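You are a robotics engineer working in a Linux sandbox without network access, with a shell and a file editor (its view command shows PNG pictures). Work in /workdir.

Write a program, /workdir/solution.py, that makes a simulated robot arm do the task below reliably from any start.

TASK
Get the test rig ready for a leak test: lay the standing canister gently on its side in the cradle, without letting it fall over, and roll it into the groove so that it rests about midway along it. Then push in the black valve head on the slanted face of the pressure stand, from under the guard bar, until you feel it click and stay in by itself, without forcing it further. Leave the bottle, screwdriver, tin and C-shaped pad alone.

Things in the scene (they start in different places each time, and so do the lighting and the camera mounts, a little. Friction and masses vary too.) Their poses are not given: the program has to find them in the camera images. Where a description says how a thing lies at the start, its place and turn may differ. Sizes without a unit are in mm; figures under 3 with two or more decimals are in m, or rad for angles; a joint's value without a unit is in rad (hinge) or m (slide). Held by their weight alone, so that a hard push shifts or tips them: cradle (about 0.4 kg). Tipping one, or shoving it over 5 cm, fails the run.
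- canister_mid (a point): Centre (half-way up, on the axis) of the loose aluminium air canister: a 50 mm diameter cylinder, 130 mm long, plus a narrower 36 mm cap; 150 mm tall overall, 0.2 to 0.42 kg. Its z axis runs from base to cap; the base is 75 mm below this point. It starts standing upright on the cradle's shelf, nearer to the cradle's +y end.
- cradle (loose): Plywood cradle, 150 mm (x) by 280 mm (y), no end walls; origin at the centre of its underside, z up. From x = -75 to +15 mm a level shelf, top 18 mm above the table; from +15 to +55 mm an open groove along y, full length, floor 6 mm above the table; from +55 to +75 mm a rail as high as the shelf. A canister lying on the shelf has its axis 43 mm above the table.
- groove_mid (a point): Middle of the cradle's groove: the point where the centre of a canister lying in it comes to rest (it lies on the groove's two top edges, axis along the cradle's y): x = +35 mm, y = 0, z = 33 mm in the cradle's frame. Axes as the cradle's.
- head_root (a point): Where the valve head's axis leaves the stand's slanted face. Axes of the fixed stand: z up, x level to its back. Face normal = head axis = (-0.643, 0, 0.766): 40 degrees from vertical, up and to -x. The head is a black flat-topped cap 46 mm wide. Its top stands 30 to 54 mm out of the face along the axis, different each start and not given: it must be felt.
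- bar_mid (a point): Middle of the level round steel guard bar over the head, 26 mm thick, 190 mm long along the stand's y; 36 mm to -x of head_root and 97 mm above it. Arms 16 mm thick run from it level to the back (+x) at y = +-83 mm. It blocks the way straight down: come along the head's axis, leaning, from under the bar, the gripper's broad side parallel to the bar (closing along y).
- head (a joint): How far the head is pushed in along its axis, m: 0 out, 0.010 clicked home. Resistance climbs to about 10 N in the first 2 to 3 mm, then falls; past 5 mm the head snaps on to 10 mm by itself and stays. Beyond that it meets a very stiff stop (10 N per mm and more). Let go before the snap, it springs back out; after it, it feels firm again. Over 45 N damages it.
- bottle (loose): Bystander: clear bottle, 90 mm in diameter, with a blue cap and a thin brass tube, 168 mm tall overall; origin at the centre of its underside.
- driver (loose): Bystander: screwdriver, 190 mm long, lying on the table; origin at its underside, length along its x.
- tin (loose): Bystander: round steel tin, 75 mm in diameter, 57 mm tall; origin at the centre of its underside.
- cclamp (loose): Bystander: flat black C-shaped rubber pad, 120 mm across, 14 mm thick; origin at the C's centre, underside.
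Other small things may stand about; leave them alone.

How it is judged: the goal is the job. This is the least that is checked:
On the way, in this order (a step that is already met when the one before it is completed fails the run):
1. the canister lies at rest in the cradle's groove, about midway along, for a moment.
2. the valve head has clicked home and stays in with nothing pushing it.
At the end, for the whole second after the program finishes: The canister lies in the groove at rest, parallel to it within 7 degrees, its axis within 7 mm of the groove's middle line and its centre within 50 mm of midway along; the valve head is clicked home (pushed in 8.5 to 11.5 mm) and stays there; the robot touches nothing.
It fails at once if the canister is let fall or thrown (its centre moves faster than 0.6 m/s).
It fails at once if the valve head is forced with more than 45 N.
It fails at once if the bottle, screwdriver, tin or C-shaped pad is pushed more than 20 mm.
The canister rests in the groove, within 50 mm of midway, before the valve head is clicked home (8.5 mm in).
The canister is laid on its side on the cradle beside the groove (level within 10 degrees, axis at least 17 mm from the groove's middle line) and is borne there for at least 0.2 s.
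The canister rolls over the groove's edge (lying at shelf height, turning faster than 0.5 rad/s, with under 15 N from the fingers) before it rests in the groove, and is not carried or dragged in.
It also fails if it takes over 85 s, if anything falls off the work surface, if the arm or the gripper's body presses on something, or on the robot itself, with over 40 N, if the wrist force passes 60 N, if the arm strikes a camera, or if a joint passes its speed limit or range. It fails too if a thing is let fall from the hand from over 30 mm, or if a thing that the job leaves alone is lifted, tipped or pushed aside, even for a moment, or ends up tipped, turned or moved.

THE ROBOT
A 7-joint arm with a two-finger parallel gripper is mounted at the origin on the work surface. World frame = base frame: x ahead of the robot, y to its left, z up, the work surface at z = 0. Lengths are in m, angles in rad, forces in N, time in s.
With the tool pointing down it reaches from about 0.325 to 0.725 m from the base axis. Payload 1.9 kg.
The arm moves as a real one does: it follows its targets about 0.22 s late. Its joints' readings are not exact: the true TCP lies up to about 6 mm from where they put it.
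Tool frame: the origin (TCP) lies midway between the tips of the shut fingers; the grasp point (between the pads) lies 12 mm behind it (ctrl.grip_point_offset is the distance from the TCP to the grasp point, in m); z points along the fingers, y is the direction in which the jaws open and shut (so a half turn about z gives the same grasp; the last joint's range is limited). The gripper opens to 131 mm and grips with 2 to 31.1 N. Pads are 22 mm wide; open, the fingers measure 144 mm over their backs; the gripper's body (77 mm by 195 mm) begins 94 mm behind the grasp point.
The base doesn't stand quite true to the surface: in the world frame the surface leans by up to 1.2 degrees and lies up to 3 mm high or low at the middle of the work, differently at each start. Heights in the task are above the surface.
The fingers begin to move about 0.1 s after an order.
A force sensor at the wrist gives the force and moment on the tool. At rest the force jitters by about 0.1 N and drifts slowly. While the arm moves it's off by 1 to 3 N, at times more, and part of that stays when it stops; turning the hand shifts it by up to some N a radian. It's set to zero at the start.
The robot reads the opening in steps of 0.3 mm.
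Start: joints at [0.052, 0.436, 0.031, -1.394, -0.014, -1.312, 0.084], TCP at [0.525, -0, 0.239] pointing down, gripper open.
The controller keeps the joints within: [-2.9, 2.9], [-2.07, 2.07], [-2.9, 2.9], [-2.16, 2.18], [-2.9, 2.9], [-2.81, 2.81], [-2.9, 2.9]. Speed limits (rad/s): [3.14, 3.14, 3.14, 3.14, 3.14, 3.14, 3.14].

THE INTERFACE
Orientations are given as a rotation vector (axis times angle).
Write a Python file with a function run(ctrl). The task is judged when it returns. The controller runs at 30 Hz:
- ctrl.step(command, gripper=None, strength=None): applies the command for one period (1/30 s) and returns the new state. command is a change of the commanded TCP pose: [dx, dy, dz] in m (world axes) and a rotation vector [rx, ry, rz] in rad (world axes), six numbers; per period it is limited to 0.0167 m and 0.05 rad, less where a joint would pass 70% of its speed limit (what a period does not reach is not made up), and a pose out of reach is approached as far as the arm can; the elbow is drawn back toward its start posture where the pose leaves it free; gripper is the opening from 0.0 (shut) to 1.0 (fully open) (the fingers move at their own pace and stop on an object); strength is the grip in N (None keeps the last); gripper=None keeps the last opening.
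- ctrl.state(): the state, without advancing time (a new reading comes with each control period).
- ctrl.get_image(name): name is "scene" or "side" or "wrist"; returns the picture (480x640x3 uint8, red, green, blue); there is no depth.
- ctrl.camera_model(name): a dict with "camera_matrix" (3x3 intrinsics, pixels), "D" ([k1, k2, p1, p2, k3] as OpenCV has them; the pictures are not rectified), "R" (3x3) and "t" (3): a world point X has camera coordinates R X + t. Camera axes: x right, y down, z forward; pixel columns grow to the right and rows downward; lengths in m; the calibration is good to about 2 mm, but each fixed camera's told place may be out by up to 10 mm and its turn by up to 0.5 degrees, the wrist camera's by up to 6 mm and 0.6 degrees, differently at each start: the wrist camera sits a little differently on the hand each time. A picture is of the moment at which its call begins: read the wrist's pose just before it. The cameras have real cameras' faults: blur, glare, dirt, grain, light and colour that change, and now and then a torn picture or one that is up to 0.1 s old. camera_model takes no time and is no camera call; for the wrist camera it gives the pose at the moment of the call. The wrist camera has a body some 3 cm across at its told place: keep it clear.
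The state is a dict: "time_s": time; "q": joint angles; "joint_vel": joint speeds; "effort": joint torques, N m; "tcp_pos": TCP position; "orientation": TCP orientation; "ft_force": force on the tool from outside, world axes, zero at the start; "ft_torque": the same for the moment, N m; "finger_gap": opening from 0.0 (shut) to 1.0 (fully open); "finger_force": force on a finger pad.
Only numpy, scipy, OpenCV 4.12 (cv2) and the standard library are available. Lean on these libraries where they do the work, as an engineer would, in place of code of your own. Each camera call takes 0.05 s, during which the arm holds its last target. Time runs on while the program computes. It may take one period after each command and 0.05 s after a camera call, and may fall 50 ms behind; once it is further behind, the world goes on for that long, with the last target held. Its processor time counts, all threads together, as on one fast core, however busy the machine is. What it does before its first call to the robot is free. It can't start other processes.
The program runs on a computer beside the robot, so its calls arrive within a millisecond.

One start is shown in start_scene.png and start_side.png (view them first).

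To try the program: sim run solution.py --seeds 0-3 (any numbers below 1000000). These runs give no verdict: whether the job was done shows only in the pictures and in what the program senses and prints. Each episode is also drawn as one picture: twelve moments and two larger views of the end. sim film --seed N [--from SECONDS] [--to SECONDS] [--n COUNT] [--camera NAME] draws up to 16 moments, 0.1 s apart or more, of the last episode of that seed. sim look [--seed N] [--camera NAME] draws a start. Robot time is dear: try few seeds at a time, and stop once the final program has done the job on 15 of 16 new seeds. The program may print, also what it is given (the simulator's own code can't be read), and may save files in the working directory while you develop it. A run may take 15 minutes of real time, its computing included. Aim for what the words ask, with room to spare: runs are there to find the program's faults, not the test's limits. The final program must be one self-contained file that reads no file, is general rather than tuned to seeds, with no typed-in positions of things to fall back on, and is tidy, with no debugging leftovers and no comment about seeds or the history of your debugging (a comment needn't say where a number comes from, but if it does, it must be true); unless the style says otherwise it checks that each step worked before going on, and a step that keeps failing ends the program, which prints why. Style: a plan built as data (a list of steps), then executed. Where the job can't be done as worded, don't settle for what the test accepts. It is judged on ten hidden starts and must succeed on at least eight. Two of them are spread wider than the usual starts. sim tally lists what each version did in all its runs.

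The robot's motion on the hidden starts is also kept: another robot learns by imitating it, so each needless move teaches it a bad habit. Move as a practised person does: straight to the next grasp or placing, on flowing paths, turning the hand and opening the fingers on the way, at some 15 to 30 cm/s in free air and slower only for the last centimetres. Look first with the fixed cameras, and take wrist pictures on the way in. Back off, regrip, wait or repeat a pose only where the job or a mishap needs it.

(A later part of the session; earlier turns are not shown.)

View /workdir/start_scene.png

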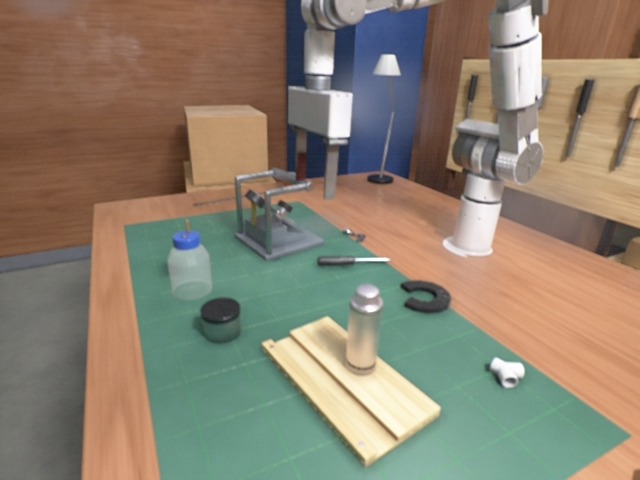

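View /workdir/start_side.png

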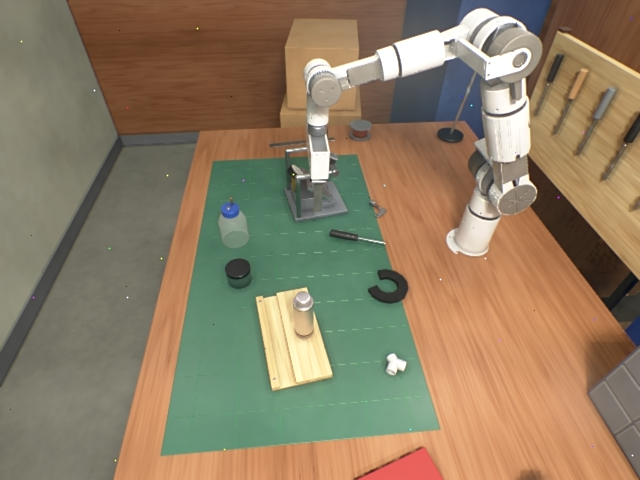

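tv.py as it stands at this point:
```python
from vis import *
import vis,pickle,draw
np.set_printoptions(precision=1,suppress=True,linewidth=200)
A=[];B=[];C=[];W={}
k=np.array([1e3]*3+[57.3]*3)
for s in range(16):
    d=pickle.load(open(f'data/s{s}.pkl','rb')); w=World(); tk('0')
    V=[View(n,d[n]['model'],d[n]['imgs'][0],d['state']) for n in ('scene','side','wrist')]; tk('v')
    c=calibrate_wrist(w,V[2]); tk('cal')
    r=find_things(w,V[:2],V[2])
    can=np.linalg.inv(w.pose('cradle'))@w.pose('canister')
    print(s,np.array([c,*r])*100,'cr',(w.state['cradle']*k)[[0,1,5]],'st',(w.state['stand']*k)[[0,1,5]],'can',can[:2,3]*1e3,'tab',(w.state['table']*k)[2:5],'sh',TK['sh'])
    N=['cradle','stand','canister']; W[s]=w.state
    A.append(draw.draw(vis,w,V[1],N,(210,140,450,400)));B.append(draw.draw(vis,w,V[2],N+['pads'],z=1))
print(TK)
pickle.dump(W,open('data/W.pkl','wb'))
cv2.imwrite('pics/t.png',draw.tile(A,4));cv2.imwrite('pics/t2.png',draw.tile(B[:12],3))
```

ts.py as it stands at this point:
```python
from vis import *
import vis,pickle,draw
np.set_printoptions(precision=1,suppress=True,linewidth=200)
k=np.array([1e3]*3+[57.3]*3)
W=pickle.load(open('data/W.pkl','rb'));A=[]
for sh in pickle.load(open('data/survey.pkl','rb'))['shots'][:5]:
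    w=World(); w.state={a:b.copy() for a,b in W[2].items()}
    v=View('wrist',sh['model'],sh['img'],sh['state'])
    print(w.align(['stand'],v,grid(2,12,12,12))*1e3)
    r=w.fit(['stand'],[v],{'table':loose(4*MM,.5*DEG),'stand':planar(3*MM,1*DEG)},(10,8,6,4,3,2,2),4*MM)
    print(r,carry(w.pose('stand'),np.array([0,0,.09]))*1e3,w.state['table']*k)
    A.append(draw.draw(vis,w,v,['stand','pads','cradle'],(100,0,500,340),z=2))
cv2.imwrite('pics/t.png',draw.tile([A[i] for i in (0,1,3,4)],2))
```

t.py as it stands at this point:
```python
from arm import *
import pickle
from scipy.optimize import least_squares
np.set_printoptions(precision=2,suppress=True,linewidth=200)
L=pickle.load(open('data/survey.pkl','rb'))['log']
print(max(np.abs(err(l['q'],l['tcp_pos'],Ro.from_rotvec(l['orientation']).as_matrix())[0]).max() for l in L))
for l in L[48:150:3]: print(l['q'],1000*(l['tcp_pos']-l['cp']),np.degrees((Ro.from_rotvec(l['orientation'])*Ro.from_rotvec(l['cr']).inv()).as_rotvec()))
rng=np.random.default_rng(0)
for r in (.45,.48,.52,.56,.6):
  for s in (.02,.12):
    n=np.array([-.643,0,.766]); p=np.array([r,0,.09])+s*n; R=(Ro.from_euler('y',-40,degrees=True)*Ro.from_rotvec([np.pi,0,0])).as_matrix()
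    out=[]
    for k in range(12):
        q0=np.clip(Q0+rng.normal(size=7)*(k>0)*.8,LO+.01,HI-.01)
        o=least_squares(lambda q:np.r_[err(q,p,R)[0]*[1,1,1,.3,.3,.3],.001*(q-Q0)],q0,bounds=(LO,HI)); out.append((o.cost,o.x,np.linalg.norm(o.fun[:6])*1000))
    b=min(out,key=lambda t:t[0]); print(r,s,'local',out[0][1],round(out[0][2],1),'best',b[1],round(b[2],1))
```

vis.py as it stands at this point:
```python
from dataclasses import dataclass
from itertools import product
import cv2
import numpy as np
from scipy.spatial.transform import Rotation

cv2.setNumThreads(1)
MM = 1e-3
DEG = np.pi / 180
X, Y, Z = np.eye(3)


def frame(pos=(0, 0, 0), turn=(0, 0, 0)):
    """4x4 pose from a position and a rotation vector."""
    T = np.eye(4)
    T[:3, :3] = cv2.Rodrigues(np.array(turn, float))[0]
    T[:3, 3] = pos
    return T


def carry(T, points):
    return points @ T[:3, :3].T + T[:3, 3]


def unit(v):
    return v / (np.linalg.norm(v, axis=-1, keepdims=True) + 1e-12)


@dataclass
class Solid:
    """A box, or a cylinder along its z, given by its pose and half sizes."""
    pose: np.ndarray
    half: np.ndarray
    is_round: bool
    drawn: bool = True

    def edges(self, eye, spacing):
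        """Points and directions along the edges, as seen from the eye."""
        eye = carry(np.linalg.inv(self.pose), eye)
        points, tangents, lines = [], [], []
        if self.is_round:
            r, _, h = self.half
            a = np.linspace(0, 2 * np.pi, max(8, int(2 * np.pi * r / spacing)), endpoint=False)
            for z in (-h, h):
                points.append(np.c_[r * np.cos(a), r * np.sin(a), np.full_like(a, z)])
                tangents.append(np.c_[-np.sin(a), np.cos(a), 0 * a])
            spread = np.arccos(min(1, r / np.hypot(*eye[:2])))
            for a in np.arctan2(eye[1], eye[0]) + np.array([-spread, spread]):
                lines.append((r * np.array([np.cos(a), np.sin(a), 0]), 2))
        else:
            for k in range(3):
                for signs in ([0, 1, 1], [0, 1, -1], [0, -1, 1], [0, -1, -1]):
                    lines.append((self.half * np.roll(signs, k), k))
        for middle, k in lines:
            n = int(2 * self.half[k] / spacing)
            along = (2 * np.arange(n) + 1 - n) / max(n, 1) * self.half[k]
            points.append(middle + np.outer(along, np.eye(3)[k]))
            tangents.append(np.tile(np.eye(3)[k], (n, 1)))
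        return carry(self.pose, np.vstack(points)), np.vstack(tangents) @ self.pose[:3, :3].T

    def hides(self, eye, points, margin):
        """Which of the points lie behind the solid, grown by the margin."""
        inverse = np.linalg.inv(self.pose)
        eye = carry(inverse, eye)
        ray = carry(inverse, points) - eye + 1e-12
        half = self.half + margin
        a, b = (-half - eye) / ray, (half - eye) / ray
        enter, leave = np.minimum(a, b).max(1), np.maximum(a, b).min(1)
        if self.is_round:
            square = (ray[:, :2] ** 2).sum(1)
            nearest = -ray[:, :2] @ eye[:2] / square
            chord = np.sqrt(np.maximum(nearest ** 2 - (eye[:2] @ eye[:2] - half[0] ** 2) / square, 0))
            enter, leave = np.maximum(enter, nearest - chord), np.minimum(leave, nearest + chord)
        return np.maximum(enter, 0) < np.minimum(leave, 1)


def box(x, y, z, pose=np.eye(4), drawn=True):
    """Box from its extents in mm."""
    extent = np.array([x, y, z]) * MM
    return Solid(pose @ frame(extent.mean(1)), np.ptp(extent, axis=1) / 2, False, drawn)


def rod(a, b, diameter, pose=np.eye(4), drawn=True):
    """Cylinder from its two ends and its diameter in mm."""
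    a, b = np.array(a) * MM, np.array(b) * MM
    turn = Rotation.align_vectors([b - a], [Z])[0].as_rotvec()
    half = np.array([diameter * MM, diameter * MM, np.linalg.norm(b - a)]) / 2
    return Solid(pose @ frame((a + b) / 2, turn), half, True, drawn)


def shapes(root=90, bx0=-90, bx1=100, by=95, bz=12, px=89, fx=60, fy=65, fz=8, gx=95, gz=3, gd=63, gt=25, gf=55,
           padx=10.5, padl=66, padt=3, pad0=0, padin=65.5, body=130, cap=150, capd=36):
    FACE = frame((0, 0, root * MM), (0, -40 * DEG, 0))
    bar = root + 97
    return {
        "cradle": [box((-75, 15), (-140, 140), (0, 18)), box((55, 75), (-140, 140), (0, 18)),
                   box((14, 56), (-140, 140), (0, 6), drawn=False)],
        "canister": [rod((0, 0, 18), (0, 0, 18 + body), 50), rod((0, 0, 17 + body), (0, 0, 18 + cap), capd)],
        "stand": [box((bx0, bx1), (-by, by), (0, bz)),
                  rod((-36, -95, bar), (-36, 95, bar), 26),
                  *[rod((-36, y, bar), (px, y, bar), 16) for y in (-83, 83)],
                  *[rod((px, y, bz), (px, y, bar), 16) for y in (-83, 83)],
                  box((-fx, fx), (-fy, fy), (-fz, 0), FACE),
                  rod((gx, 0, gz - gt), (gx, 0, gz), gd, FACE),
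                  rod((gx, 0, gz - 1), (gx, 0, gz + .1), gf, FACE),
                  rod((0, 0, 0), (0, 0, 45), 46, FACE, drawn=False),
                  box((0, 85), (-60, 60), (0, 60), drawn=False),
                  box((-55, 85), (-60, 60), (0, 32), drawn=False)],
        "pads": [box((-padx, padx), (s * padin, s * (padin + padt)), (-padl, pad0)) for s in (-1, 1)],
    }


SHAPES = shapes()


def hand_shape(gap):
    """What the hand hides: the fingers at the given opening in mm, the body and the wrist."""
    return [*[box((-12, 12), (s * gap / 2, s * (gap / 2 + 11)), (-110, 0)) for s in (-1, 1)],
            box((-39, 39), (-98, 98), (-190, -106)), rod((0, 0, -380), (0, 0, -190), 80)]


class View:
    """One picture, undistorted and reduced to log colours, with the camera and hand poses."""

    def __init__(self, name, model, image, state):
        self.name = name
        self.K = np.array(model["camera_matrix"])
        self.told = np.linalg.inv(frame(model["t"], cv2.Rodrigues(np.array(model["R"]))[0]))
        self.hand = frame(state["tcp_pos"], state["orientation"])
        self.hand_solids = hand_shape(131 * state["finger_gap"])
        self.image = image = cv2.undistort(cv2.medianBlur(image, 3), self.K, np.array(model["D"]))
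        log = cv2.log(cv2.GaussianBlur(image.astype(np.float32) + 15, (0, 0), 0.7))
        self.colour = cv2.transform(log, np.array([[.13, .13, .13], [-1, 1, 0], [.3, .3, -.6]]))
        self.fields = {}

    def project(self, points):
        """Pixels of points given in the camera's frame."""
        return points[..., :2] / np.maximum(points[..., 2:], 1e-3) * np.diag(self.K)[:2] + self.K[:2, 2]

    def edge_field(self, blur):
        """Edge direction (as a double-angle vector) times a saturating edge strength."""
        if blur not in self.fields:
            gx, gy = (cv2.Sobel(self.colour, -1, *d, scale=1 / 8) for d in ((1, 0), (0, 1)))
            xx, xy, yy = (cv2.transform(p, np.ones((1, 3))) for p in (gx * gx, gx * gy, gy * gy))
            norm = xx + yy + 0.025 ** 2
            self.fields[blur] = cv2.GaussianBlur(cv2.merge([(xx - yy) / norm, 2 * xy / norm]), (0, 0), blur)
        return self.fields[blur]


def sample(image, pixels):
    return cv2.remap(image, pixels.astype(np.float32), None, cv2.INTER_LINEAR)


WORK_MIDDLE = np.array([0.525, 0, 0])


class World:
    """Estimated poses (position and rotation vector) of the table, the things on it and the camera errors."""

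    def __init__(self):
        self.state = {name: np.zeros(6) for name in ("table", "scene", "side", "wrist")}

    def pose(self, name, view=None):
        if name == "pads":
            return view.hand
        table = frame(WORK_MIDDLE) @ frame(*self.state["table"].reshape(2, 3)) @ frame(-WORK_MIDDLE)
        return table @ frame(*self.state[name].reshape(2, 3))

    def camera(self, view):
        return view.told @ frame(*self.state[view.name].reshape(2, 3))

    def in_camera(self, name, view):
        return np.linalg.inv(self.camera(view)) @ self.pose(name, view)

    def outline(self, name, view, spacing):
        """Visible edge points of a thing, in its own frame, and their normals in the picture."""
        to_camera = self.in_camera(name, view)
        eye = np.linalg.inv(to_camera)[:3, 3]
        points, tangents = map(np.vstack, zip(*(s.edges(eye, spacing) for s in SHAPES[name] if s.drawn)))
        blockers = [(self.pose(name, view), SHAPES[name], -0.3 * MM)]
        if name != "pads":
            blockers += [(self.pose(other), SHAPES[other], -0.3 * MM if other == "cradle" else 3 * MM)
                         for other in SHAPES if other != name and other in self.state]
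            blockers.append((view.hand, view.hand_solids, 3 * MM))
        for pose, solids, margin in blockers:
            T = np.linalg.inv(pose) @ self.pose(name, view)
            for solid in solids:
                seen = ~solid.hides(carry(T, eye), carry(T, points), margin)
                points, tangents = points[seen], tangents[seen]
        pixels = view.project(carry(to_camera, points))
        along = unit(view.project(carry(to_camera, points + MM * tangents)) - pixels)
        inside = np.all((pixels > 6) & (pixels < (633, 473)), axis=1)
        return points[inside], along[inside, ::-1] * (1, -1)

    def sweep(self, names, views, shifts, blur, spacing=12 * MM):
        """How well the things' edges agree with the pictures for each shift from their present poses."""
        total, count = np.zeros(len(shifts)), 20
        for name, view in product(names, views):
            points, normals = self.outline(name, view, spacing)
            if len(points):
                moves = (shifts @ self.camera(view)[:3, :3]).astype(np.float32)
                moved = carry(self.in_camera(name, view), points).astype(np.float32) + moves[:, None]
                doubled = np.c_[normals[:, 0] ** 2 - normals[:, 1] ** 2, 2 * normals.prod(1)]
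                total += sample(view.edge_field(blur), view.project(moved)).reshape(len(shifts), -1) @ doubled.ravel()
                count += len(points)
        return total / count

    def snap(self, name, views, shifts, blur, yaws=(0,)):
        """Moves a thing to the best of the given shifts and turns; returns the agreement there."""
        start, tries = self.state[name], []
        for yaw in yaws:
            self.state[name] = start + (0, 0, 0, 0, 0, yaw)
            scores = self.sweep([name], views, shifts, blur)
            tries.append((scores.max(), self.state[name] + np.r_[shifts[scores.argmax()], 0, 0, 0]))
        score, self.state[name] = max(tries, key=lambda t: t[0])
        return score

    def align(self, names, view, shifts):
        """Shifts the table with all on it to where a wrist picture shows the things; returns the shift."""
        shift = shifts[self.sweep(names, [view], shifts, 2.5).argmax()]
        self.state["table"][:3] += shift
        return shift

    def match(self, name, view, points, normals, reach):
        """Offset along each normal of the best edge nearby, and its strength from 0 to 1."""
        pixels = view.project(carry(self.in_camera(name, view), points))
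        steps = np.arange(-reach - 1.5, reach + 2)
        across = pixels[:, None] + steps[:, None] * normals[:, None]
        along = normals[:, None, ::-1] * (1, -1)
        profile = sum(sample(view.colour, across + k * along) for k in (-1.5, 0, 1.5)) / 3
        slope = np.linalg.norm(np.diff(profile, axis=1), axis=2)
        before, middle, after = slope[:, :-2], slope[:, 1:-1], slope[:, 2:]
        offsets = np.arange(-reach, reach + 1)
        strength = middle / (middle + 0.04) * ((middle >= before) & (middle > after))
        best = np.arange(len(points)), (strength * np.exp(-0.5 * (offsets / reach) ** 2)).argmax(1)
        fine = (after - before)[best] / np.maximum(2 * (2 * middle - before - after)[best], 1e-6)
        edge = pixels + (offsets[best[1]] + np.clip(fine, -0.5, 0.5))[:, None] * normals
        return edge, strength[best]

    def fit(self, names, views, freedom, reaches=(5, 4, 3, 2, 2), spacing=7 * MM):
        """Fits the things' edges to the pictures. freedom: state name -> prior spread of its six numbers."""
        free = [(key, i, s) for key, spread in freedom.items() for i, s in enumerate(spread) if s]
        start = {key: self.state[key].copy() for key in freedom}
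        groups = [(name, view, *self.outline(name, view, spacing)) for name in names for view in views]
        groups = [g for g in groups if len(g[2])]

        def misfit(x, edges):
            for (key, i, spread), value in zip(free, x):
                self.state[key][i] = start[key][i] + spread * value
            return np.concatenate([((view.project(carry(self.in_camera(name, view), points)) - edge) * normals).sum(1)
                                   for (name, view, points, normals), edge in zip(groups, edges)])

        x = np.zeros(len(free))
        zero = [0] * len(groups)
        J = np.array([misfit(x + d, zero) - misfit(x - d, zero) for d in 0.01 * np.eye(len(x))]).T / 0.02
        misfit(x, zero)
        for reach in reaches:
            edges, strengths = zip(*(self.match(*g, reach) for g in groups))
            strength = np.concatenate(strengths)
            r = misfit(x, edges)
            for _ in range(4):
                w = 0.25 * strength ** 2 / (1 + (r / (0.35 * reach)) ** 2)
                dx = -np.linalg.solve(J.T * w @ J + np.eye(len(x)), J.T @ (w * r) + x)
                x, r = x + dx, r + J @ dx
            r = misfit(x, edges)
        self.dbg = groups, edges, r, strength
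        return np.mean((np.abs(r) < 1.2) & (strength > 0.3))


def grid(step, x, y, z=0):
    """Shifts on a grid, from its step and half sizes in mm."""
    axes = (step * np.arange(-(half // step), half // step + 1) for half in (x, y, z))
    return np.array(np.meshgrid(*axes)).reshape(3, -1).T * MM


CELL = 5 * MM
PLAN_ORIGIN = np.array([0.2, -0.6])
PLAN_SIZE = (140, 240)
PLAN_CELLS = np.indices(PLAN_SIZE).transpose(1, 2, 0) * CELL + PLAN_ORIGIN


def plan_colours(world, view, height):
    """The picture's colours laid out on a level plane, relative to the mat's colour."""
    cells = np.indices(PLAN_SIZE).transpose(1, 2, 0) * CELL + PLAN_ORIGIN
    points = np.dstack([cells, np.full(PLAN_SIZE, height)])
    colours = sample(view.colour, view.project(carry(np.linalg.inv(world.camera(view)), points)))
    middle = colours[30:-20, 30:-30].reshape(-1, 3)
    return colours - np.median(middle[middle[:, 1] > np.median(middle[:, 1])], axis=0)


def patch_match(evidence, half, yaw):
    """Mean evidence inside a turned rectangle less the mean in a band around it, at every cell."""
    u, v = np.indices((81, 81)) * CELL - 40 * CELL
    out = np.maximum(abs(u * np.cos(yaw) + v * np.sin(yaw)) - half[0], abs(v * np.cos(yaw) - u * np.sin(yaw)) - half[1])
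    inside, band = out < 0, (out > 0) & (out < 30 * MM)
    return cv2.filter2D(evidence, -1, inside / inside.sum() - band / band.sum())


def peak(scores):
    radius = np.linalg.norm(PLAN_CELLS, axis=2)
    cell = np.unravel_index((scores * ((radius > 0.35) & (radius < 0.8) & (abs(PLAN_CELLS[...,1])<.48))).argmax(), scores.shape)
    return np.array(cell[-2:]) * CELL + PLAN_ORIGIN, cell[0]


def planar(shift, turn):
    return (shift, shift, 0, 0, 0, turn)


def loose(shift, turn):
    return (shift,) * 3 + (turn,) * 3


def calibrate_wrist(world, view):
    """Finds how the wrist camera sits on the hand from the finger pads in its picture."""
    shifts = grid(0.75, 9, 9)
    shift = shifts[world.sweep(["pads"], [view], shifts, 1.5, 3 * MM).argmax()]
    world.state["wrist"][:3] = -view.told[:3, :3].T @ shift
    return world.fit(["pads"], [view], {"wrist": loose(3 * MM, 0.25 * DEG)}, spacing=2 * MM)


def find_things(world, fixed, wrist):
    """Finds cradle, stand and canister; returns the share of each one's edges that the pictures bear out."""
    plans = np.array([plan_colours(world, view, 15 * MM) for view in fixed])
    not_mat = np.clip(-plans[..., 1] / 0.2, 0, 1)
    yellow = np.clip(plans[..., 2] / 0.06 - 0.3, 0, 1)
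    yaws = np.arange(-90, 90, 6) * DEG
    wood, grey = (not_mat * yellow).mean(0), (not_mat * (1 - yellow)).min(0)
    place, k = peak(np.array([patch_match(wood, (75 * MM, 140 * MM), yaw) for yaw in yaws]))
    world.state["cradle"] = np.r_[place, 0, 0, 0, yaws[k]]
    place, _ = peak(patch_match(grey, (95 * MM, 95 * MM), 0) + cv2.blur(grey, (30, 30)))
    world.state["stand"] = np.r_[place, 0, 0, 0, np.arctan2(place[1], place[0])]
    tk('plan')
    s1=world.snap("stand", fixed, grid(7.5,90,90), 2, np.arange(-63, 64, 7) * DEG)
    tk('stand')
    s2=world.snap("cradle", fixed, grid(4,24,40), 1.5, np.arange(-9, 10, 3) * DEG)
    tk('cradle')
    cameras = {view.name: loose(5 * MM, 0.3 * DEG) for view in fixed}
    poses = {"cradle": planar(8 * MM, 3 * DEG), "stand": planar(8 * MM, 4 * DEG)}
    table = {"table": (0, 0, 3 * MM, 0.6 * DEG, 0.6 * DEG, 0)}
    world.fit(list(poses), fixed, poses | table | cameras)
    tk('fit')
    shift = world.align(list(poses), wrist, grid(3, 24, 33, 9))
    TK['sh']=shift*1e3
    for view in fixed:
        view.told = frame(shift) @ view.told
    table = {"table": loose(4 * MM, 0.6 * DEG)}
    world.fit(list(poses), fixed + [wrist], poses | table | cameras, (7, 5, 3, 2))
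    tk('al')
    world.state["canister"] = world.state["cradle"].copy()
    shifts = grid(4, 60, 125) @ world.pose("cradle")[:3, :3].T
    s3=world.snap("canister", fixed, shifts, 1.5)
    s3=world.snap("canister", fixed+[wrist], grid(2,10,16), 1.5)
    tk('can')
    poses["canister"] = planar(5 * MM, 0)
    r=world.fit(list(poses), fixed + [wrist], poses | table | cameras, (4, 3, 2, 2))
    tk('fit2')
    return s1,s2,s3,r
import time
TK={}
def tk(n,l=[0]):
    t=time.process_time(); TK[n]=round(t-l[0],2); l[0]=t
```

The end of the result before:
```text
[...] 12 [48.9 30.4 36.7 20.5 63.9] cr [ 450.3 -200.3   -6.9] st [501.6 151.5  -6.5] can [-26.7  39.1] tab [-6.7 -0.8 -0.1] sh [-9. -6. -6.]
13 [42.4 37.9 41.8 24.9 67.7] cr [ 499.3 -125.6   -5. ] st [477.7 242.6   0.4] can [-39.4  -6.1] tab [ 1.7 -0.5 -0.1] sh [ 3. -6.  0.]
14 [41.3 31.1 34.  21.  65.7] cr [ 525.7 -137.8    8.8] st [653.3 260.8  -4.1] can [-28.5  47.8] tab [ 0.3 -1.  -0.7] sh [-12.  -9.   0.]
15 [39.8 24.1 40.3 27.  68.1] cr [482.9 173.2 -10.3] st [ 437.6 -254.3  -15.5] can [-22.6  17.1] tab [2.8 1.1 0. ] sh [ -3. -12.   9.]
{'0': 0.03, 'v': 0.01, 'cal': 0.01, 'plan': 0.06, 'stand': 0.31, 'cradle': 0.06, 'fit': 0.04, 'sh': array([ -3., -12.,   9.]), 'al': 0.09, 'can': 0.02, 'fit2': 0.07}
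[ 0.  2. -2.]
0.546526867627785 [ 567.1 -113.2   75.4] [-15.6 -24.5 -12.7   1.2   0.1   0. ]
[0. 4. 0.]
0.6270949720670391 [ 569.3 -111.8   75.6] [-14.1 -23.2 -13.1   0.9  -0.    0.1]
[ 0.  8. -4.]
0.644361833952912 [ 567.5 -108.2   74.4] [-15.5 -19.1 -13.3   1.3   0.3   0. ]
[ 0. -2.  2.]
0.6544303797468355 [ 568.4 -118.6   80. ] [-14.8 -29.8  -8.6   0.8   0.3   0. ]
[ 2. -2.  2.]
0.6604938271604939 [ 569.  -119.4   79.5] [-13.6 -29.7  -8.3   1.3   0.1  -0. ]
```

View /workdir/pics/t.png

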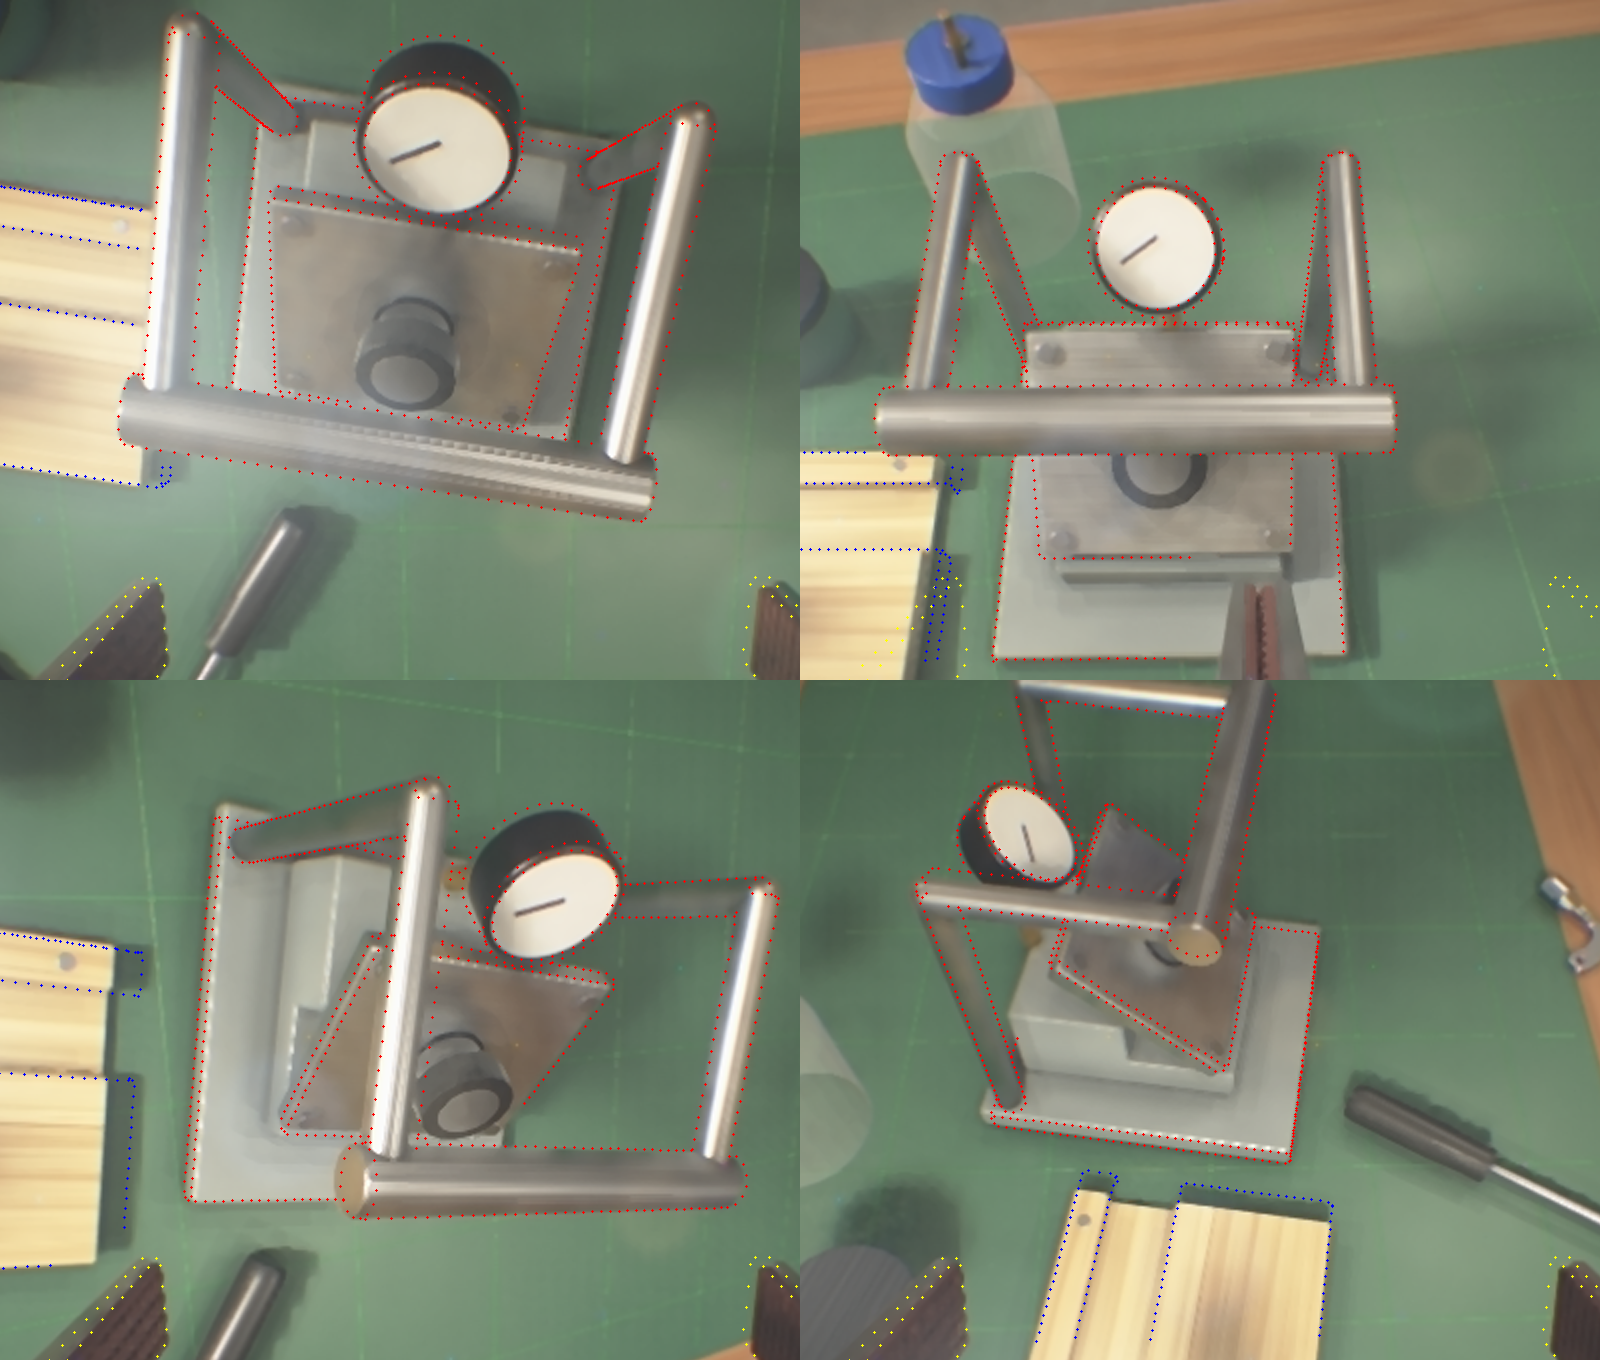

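```bash
cd /workdir; cat > cal.py <<'E'
from vis import *
import vis,pickle,inspect,copy
from multiprocessing import Pool
DATA=[]
for s in range(16):
    d=pickle.load(open(f'data/s{s}.pkl','rb')); w=World()
    V=[View(n,d[n]['model'],d[n]['imgs'][0],d['state']) for n in ('scene','side','wrist')]
    calibrate_wrist(w,V[2]); find_things(w,V[:2],V[2]); DATA.append((w.state,V))
SV=[]
for sh in pickle.load(open('data/survey.pkl','rb'))['shots'][:5]:
    w=World(); w.state=copy.deepcopy(DATA[2][0]); v=View('wrist',sh['model'],sh['img'],sh['state'])
    w.align(['stand'],v,grid(2,12,12,12)); w.fit(['stand'],[v],{'table':loose(4*MM,.5*DEG),'stand':planar(3*MM,1*DEG)}); SV.append((w.state,v))
def q(w):
    g,e,r,st=w.dbg; return np.mean(st*np.exp(-r**2/2/.8**2))
def ev(a):
    P,mode=a
    vis.SHAPES.update(shapes(**P)); o=[]
    for st,V in DATA:
        w=World(); w.state=copy.deepcopy(st)
        if mode=='pad': w.fit(['pads'],[V[2]],{"wrist": loose(3 * MM, 0.25 * DEG)},(4,3,2,2),2*MM)
        else: w.fit(['stand','cradle','canister'],V,{"cradle": planar(8 * MM, 3 * DEG), "stand": planar(8 * MM, 4 * DEG),'canister':planar(5*MM,0),'table':loose(4*MM,.6*DEG),'scene':loose(5*MM,.3*DEG),'side':loose(5*MM,.3*DEG)},(4,3,2,2))
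        o.append(q(w))
    o2=[]
    if mode!='pad':
      for st,v in SV:
        w=World(); w.state=copy.deepcopy(st); w.fit(['stand'],[v],{'table':loose(4*MM,.5*DEG),'stand':planar(3*MM,1*DEG)},(4,3,2,2),4*MM); o2.append(q(w))
    return np.mean(o)+(.3*np.mean(o2) if o2 else 0)
P={k:v.default for k,v in inspect.signature(shapes).parameters.items()}
with Pool(4) as pool:
  for it in range(2):
    for k in P:
        mode='pad' if k.startswith('pad') else 'all'
        ds=np.array([-3,-2,-1,0,1,2,3,4])*(.5 if k in('padx','padt','padin') else 1.)*(1.5 if it==0 else .7)
        sc=pool.map(ev,[(P|{k:P[k]+d},mode) for d in ds]); 
        if k not in('body','cap','capd'): P[k]+=ds[np.argmax(sc)]
        print(k,round(P[k],1),np.round(1000*(np.array(sc)-max(sc))),round(max(sc),3),flush=True)
print(P)
E
export OMP_NUM_THREADS=1; time python3 cal.py
```

```text
root 85.5 [  0.  -3.  -8. -13. -18. -24. -28. -37.] 0.462
bx0 -90.0 [-12.  -4.  -1.   0.  -3.  -8. -16. -22.] 0.462
bx1 104.5 [-12. -15. -15. -12.  -8.  -4.   0.  -0.] 0.475
by 95.0 [-14. -12.  -4.   0.  -2. -14. -17. -20.] 0.475
bz 12.0 [-5. -3. -1.  0. -2. -3. -3. -4.] 0.475
px 89.0 [-18. -11.  -3.   0. -11. -24. -36. -39.] 0.475
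fx 58.5 [ -4.  -2.   0.  -3.  -8. -10. -13. -10.] 0.478
fy 65.0 [ -4.  -2.  -0.   0.  -5.  -6.  -9. -11.] 0.478
fz 11.0 [-5. -5. -5. -5. -2.  0. -0. -3.] 0.483
gx 92.0 [-1.  0. -1. -2. -5. -8. -8. -9.] 0.485
gz 4.5 [-10.  -7.  -4.  -1.   0.  -2.  -3.  -5.] 0.486
gd 58.5 [  0.  -1.  -3.  -4.  -7.  -8. -11. -13.] 0.49
gt 22.0 [-0.  0. -0. -1. -2. -2. -2. -2.] 0.491
gf 58.0 [-5. -5. -4. -3. -2.  0. -3. -5.] 0.494
padx 9.8 [ -56.  -42.    0.  -55.  -29.  -76. -132. -156.] 0.338
padl 61.5 [  0.  -3.  -1.  -3. -12. -14. -22. -28.] 0.342
padt 2.2 [-40. -35.   0.  -1. -53. -76. -71. -82.] 0.343
pad0 -4.5 [  0.  -4. -12. -19. -31. -43. -49. -57.] 0.362
padin 64.8 [ -67.  -14.    0.   -4.  -46.  -99. -110. -135.] 0.366
body 130 [-1.  0. -1. -2. -2. -3. -4. -3.] 0.496
cap 150 [-1. -0.  0. -1. -2. -3. -3. -4.] 0.495
capd 36 [-1. -0.  0. -0. -0. -1. -1. -2.] 0.494
root 84.8 [ -2.  -1.   0.  -1.  -3.  -6.  -9. -13.] 0.495
bx0 -90.7 [ -5.  -2.   0.  -1.  -2.  -4.  -7. -11.] 0.496
bx1 105.2 [-6. -4. -2. -0.  0. -1. -4. -6.] 0.496
by 95.7 [-11.  -8.  -5.  -1.   0.  -3.  -9. -16.] 0.497
bz 11.3 [-1. -0.  0. -1. -2. -4. -7. -9.] 0.498
px 88.3 [ -6.  -2.   0.  -2.  -9. -17. -25. -32.] 0.5
fx 57.8 [-1. -1.  0. -1. -3. -6. -7. -9.] 0.502
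fy 65.0 [ -5.  -3.  -0.   0.  -2.  -5.  -8. -10.] 0.502
fz 11.0 [-4. -3. -1.  0. -0. -0. -1. -3.] 0.502
gx 92.7 [-10.  -6.  -3.  -0.   0.  -1.  -4.  -3.] 0.502
gz 6.6 [-9. -7. -5. -2. -1. -0.  0. -2.] 0.504
gd 58.5 [-1. -0. -0.  0. -3. -5. -6. -8.] 0.504
gt 20.6 [-1.  0. -0. -0. -0. -0. -0. -1.] 0.504
gf 58.0 [-4. -3. -3.  0. -1. -4. -6. -8.] 0.504
padx 10.1 [-61. -58. -42.  -2.   0. -40. -44. -63.] 0.368
padl 59.4 [ 0. -3. -8. -7. -5. -1. -1. -4.] 0.375
padt 1.9 [-23. -14.   0.  -8. -42. -69. -89. -91.] 0.382
pad0 -6.6 [  0.  -3.  -4.  -7.  -7. -11. -20. -31.] 0.389
padin 64.8 [-37. -35. -17.   0.  -1.  -4. -17. -32.] 0.389
body 130 [ 0. -0. -1. -1. -1. -2. -3. -3.] 0.506
cap 150 [ 0. -0. -0. -1. -1. -2. -2. -2.] 0.505
capd 36 [-0. -0.  0. -0. -0. -1. -1. -1.] 0.505
{'root': np.float64(84.8), 'bx0': np.float64(-90.7), 'bx1': np.float64(105.2), 'by': np.float64(95.7), 'bz': np.float64(11.3), 'px': np.float64(88.3), 'fx': np.float64(57.8), 'fy': np.float64(65.0), 'fz': np.float64(11.0), 'gx': np.float64(92.7), 'gz': np.float64(6.6), 'gd': np.float64(58.5), 'gt': np.float64(20.6), 'gf': np.float64(58.0), 'padx': np.float64(10.1), 'padl': np.float64(59.4), 'padt': np.float64(1.9), 'pad0': np.float64(-6.6), 'padin': np.float64(64.75), 'body': 130, 'cap': 150, 'capd': 36}

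real	1m42.223s
user	6m1.297s
sys	0m0.769s
```

```bash
cd /workdir; python3 - <<'E'
s=open('vis.py').read()
a=s.index("def shapes(");b=s.index("    FACE =")
s=s[:a]+"""def shapes(root=85, bx0=-90, bx1=105, by=95, bz=12, px=88, fx=58, fy=65, fz=11, gx=93, gz=7, gd=58, gt=22,
           padx=10.2, padl=64, padt=2, pad0=0, padin=65.5, body=130, cap=150, capd=36):
"""+s[b:]
s=s.replace("                  rod((gx, 0, gz - 1), (gx, 0, gz + .1), gf, FACE),\n","")
open('vis.py','w').write(s)
s=open('tv.py').read()
s=s.replace("    N=[","""    bl=np.min([-plan_colours(w,v,.13)[...,2] for v in V[:2]],0); bl=cv2.blur(bl,(5,5)); b,_=peak(bl[None]); 
    bl2=bl.copy(); bl2[np.linalg.norm(PLAN_CELLS-b,axis=2)<.06]=0
    ic=np.linalg.inv(w.pose('cradle')); print('    bottle',b*1e3,round(bl.max(),2),round(bl2.max(),2),carry(ic,np.r_[b,0])[:2]*1e3,'stand in cr',carry(ic,w.pose('stand')[:3,3])[:2]*1e3, 'b in st',carry(np.linalg.inv(w.pose('stand')),np.r_[b,0])[:2]*1e3,w.state['wrist']*k)
    N=[""").replace("B[:12]","B[4:]")
open('tv.py','w').write(s)
E
export OMP_NUM_THREADS=1; python3 tv.py; python3 ts.py
cat > t.py <<'E'
import pickle,numpy as np
from scipy.optimize import least_squares
from scipy.signal import lfilter
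L=pickle.load(open('data/survey.pkl','rb'))['log']
seg=[L[i:j] for i,j in ((174,252),(252,345),(345,423))]
def sim(c,d,a,b):
    c=c-c[0]; t=np.arange(len(c)); c=np.array([np.interp(t-d,t,x) for x in c.T]).T
    return lfilter([b],[1,b-1],lfilter([a],[1,a-1],c,axis=0),axis=0)
def res(x):
    return np.concatenate([(sim(np.array([l['cp'] for l in s]),*x)-(np.array([l['tcp_pos'] for l in s])-s[0]['tcp_pos'])).ravel() for s in seg])*1e3
o=least_squares(res,[2.5,.3,.8],bounds=([0,0,0],[8,1,1]));print(o.x,np.abs(o.fun).max(),o.fun.std())
for d in (2,3,4):
    o=least_squares(lambda x:res([d,x[0],1]),[.3]);print(d,o.x,np.abs(o.fun).max(),o.fun.std())
E
python3 t.py
```

View /workdir/pics/t2.png

```text
0 [50.4 30.3 42.6 34.4 74. ] cr [551.2 289.3 -11. ] st [ 528.6 -165.1    0.6] can [-33.8  18.4] tab [1.7 1.1 1.1] sh [ 0. -3.  3.]
    bottle [740. -50.] 0.41 0.11 [ 250.2 -294.9] stand in cr [  64.1 -450.4] b in st [213.5 115.2] [-1.7 -3.  -2.   0.   0.   0. ]
1 [79.5 31.1 28.4 24.2 74.2] cr [ 567.  -112.3   11. ] st [567.  222.3 -23.7] can [-46.4  87.9] tab [-3.1 -0.1  1.3] sh [-12.  -3.  -3.]
    bottle [755. -40.] 0.39 0.08 [210.9  36.1] stand in cr [ 63.8 328.4] b in st [ 287.3 -156.5] [ 4.  -3.1  2.3  0.   0.1 -0. ]
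2 [58.5 31.5 38.4 32.3 76.7] cr [583.8 187.6  -9.1] st [581.8 -94.6  -9.2] can [-36.9  87.9] tab [-6.9  1.1  0.1] sh [-12. -18.  -9.]
    bottle [790. -15.] 0.35 0.05 [ 244.6 -147.9] stand in cr [  42.4 -278.9] b in st [201.8 131.5] [-0.4 -4.8  0.3  0.  -0.1 -0.1]
3 [52.7 37.4 38.8 23.6 74.1] cr [ 550.7 -259.4    2.4] st [586.6 125.4  -3.8] can [-28.9  37.5] tab [-1.2  0.2 -0.6] sh [-6. -3.  0.]
    bottle [775. -10.] 0.42 0.17 [241.2 242.6] stand in cr [ 52.1 383. ] b in st [ 203.4 -118.8] [0.4 0.4 0.4 0.  0.  0. ]
4 [57.  28.  42.4 36.2 79.5] cr [571.3 139.7  -8.9] st [ 623.1 -289.2  -15.9] can [-26.7  59.9] tab [-5.  -0.   0.8] sh [-9. -3. -9.]
    bottle [765. -25.] 0.4 0.13 [ 224.5 -128.9] stand in cr [ 117.6 -415.6] b in st [ 71.3 297.5] [-0.1  1.2  0.6  0.   0.  -0.1]
5 [72.9 32.7 36.2 26.9 71.9] cr [ 474.7 -142.2   -4.5] st [485.  263.9 -10.1] can [-25.5  80.2] tab [-3.2  0.6  0.7] sh [-6. -3.  0.]
    bottle [760. -20.] 0.33 0.1 [281.3 147.5] stand in cr [-21.5 405.7] b in st [ 326.5 -227.4] [-0.8  3.9  1.5 -0.  -0.  -0.1]
6 [52.3 35.9 47.5 28.5 72.8] cr [673.9 148.8  -2.3] st [ 554.4 -244.8    6.9] can [-23.8 -60.6] tab [5.2 0.2 1.4] sh [-12.  -6.   0.]
    bottle [795. -65.] 0.39 0.03 [ 141.6 -203.2] stand in cr [-103.4 -398.1] b in st [273.  153.4] [-1.7 -0.4 -0.3  0.   0.   0. ]
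7 [65.9 28.7 33.  29.5 71.6] cr [ 576.8 -250.7   -5.6] st [436.  306.    7.4] can [-28.6  95.9] tab [-0.2  0.5  0.5] sh [-3. -9.  0.]
    bottle [745. -10.] 0.42 0.12 [146.2 265.5] stand in cr [-194.4  540.3] b in st [ 270.1 -344.4] [ 1.8 -0.8  2.9  0.1 -0.   0. ]
8 [53.9 33.8 36.1 35.8 74.9] cr [539.2 275.    6.6] st [ 466.1 -115.8   13.5] can [-26.6 101.9] tab [-2.9 -0.7  1.1] sh [-9.  3. -6.]
    bottle [725. -65.] 0.41 0.14 [ 153.9 -362.9] stand in cr [-117.8 -379.7] b in st [271.7 -15.8] [ 2.7 -1.9  1.4  0.   0.  -0. ]
9 [55.8 31.  40.1 25.7 74.8] cr [ 533.7 -137.8    6.9] st [473.1 303.9  39.9] can [-25.   74.8] tab [ 1.9 -0.7  1.1] sh [ -6. -12.   6.]
    bottle [735. -30.] 0.4 0.11 [220.5  94.7] stand in cr [ -7.2 445.9] b in st [  -0.8 -418.6] [-2.   0.3 -0.8 -0.1  0.   0. ]
10 [64.3 34.  42.5 27.7 74.9] cr [493.8 116.2  -7.5] st [ 615.2 -253.8   -4.8] can [-28.5  -2.4] tab [-1.9  0.4  1.1] sh [ -6. -15.   0.]
    bottle [785.   0.] 0.4 0.06 [308.3 -62.2] stand in cr [ 168.7 -351. ] b in st [153.  281.9] [ 4.2 -2.9 -1.5  0.   0.   0. ]
11 [62.4 30.  40.4 31.6 76.3] cr [524.2 123.9 -10.3] st [ 416.8 -253.6  -31.4] can [-29.9  75.7] tab [-6.6 -0.4 -0.1] sh [-12.  -9.  -6.]
    bottle [750. -20.] 0.43 0.11 [258.6 -90.5] stand in cr [ -38.  -390.6] b in st [168.7 386.7] [-1.2 -4.3 -1.7 -0.  -0.1 -0.1]
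12 [65.1 32.9 35.2 19.9 72. ] cr [ 448.5 -200.9   -7. ] st [499.6 148.9  -6.3] can [-26.8  43.9] tab [-0.3 -0.8 -0.4] sh [-6. -3.  0.]
    bottle [755. -25.] 0.39 0.11 [288.8 215.7] stand in cr [  8.2 353.4] b in st [ 278.9 -141.1] [0.8 1.5 1.7 0.  0.1 0. ]
13 [57.4 38.6 42.4 24.5 74.5] cr [ 502.7 -124.9   -5.1] st [476.7 243.7   0.4] can [-41.9  -7.4] tab [ 3.7 -0.1  1.1] sh [ 0. -6.  3.]
    bottle [770. -25.] 0.43 0.12 [257.2 128.7] stand in cr [-58.3 364.8] b in st [ 291.7 -264.9] [-2.5 -0.1 -0.1 -0.  -0.  -0. ]
14 [66.7 32.3 34.  21.2 74.9] cr [ 523.1 -137.4    8.7] st [651.3 262.   -4.3] can [-28.8  48.8] tab [-1.  -0.3 -0.3] sh [-9. -9.  0.]
    bottle [740. -65.] 0.4 0.17 [235.4  47. ] stand in cr [187.  375.5] b in st [ 120.9 -309.3] [-1.2 -3.2  2.4 -0.   0.1 -0. ]
15 [61.6 27.6 40.3 27.3 72.9] cr [482.4 170.1 -10.2] st [ 438.7 -252.9  -15.4] can [-20.6  20.9] tab [4.6 0.7 0.1] sh [-3. -9.  9.]
    bottle [795. -35.] 0.41 0.06 [ 345.8 -137.2] stand in cr [  31.9 -424. ] b in st [286.7 314. ] [ 5.7  0.9  0.1  0.1  0.  -0. ]
{'0': 0.04, 'v': 0.01, 'cal': 0.01, 'plan': 0.06, 'stand': 0.3, 'cradle': 0.05, 'fit': 0.03, 'sh': array([-3., -9.,  9.]), 'al': 0.08, 'can': 0.02, 'fit2': 0.07}
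[0. 2. 0.]
0.685472496473907 [ 568.9 -112.8   80.4] [-12.7 -16.9  -8.5   0.6   0.1   0.1]
[0. 2. 2.]
0.742296918767507 [ 571.2 -111.9   80. ] [-11.2 -16.5  -9.4   0.4   0.    0.1]
[0. 6. 0.]
0.7552910052910053 [ 569.1 -107.8   79.4] [-12.6 -11.8  -8.8   1.    0.1   0. ]
[ 0. -2.  2.]
0.7216916780354706 [ 570.5 -117.6   83.6] [-11.7 -21.   -4.6   1.    0.1   0.1]
[0. 0. 8.]
0.6840731070496083 [ 570.7 -116.2   88.5] [-11.5 -19.4   0.2   1.   -0.    0. ]
[3.99822227 0.3214863  0.99999998] 4.417351536768671 1.0120264981130085
2 [0.19613499] 4.417351536768671 1.1481035172440703
3 [0.24352786] 4.417351536768671 1.0397742884115895
4 [0.32166958] 4.417351536768671 1.0120276930201701
```

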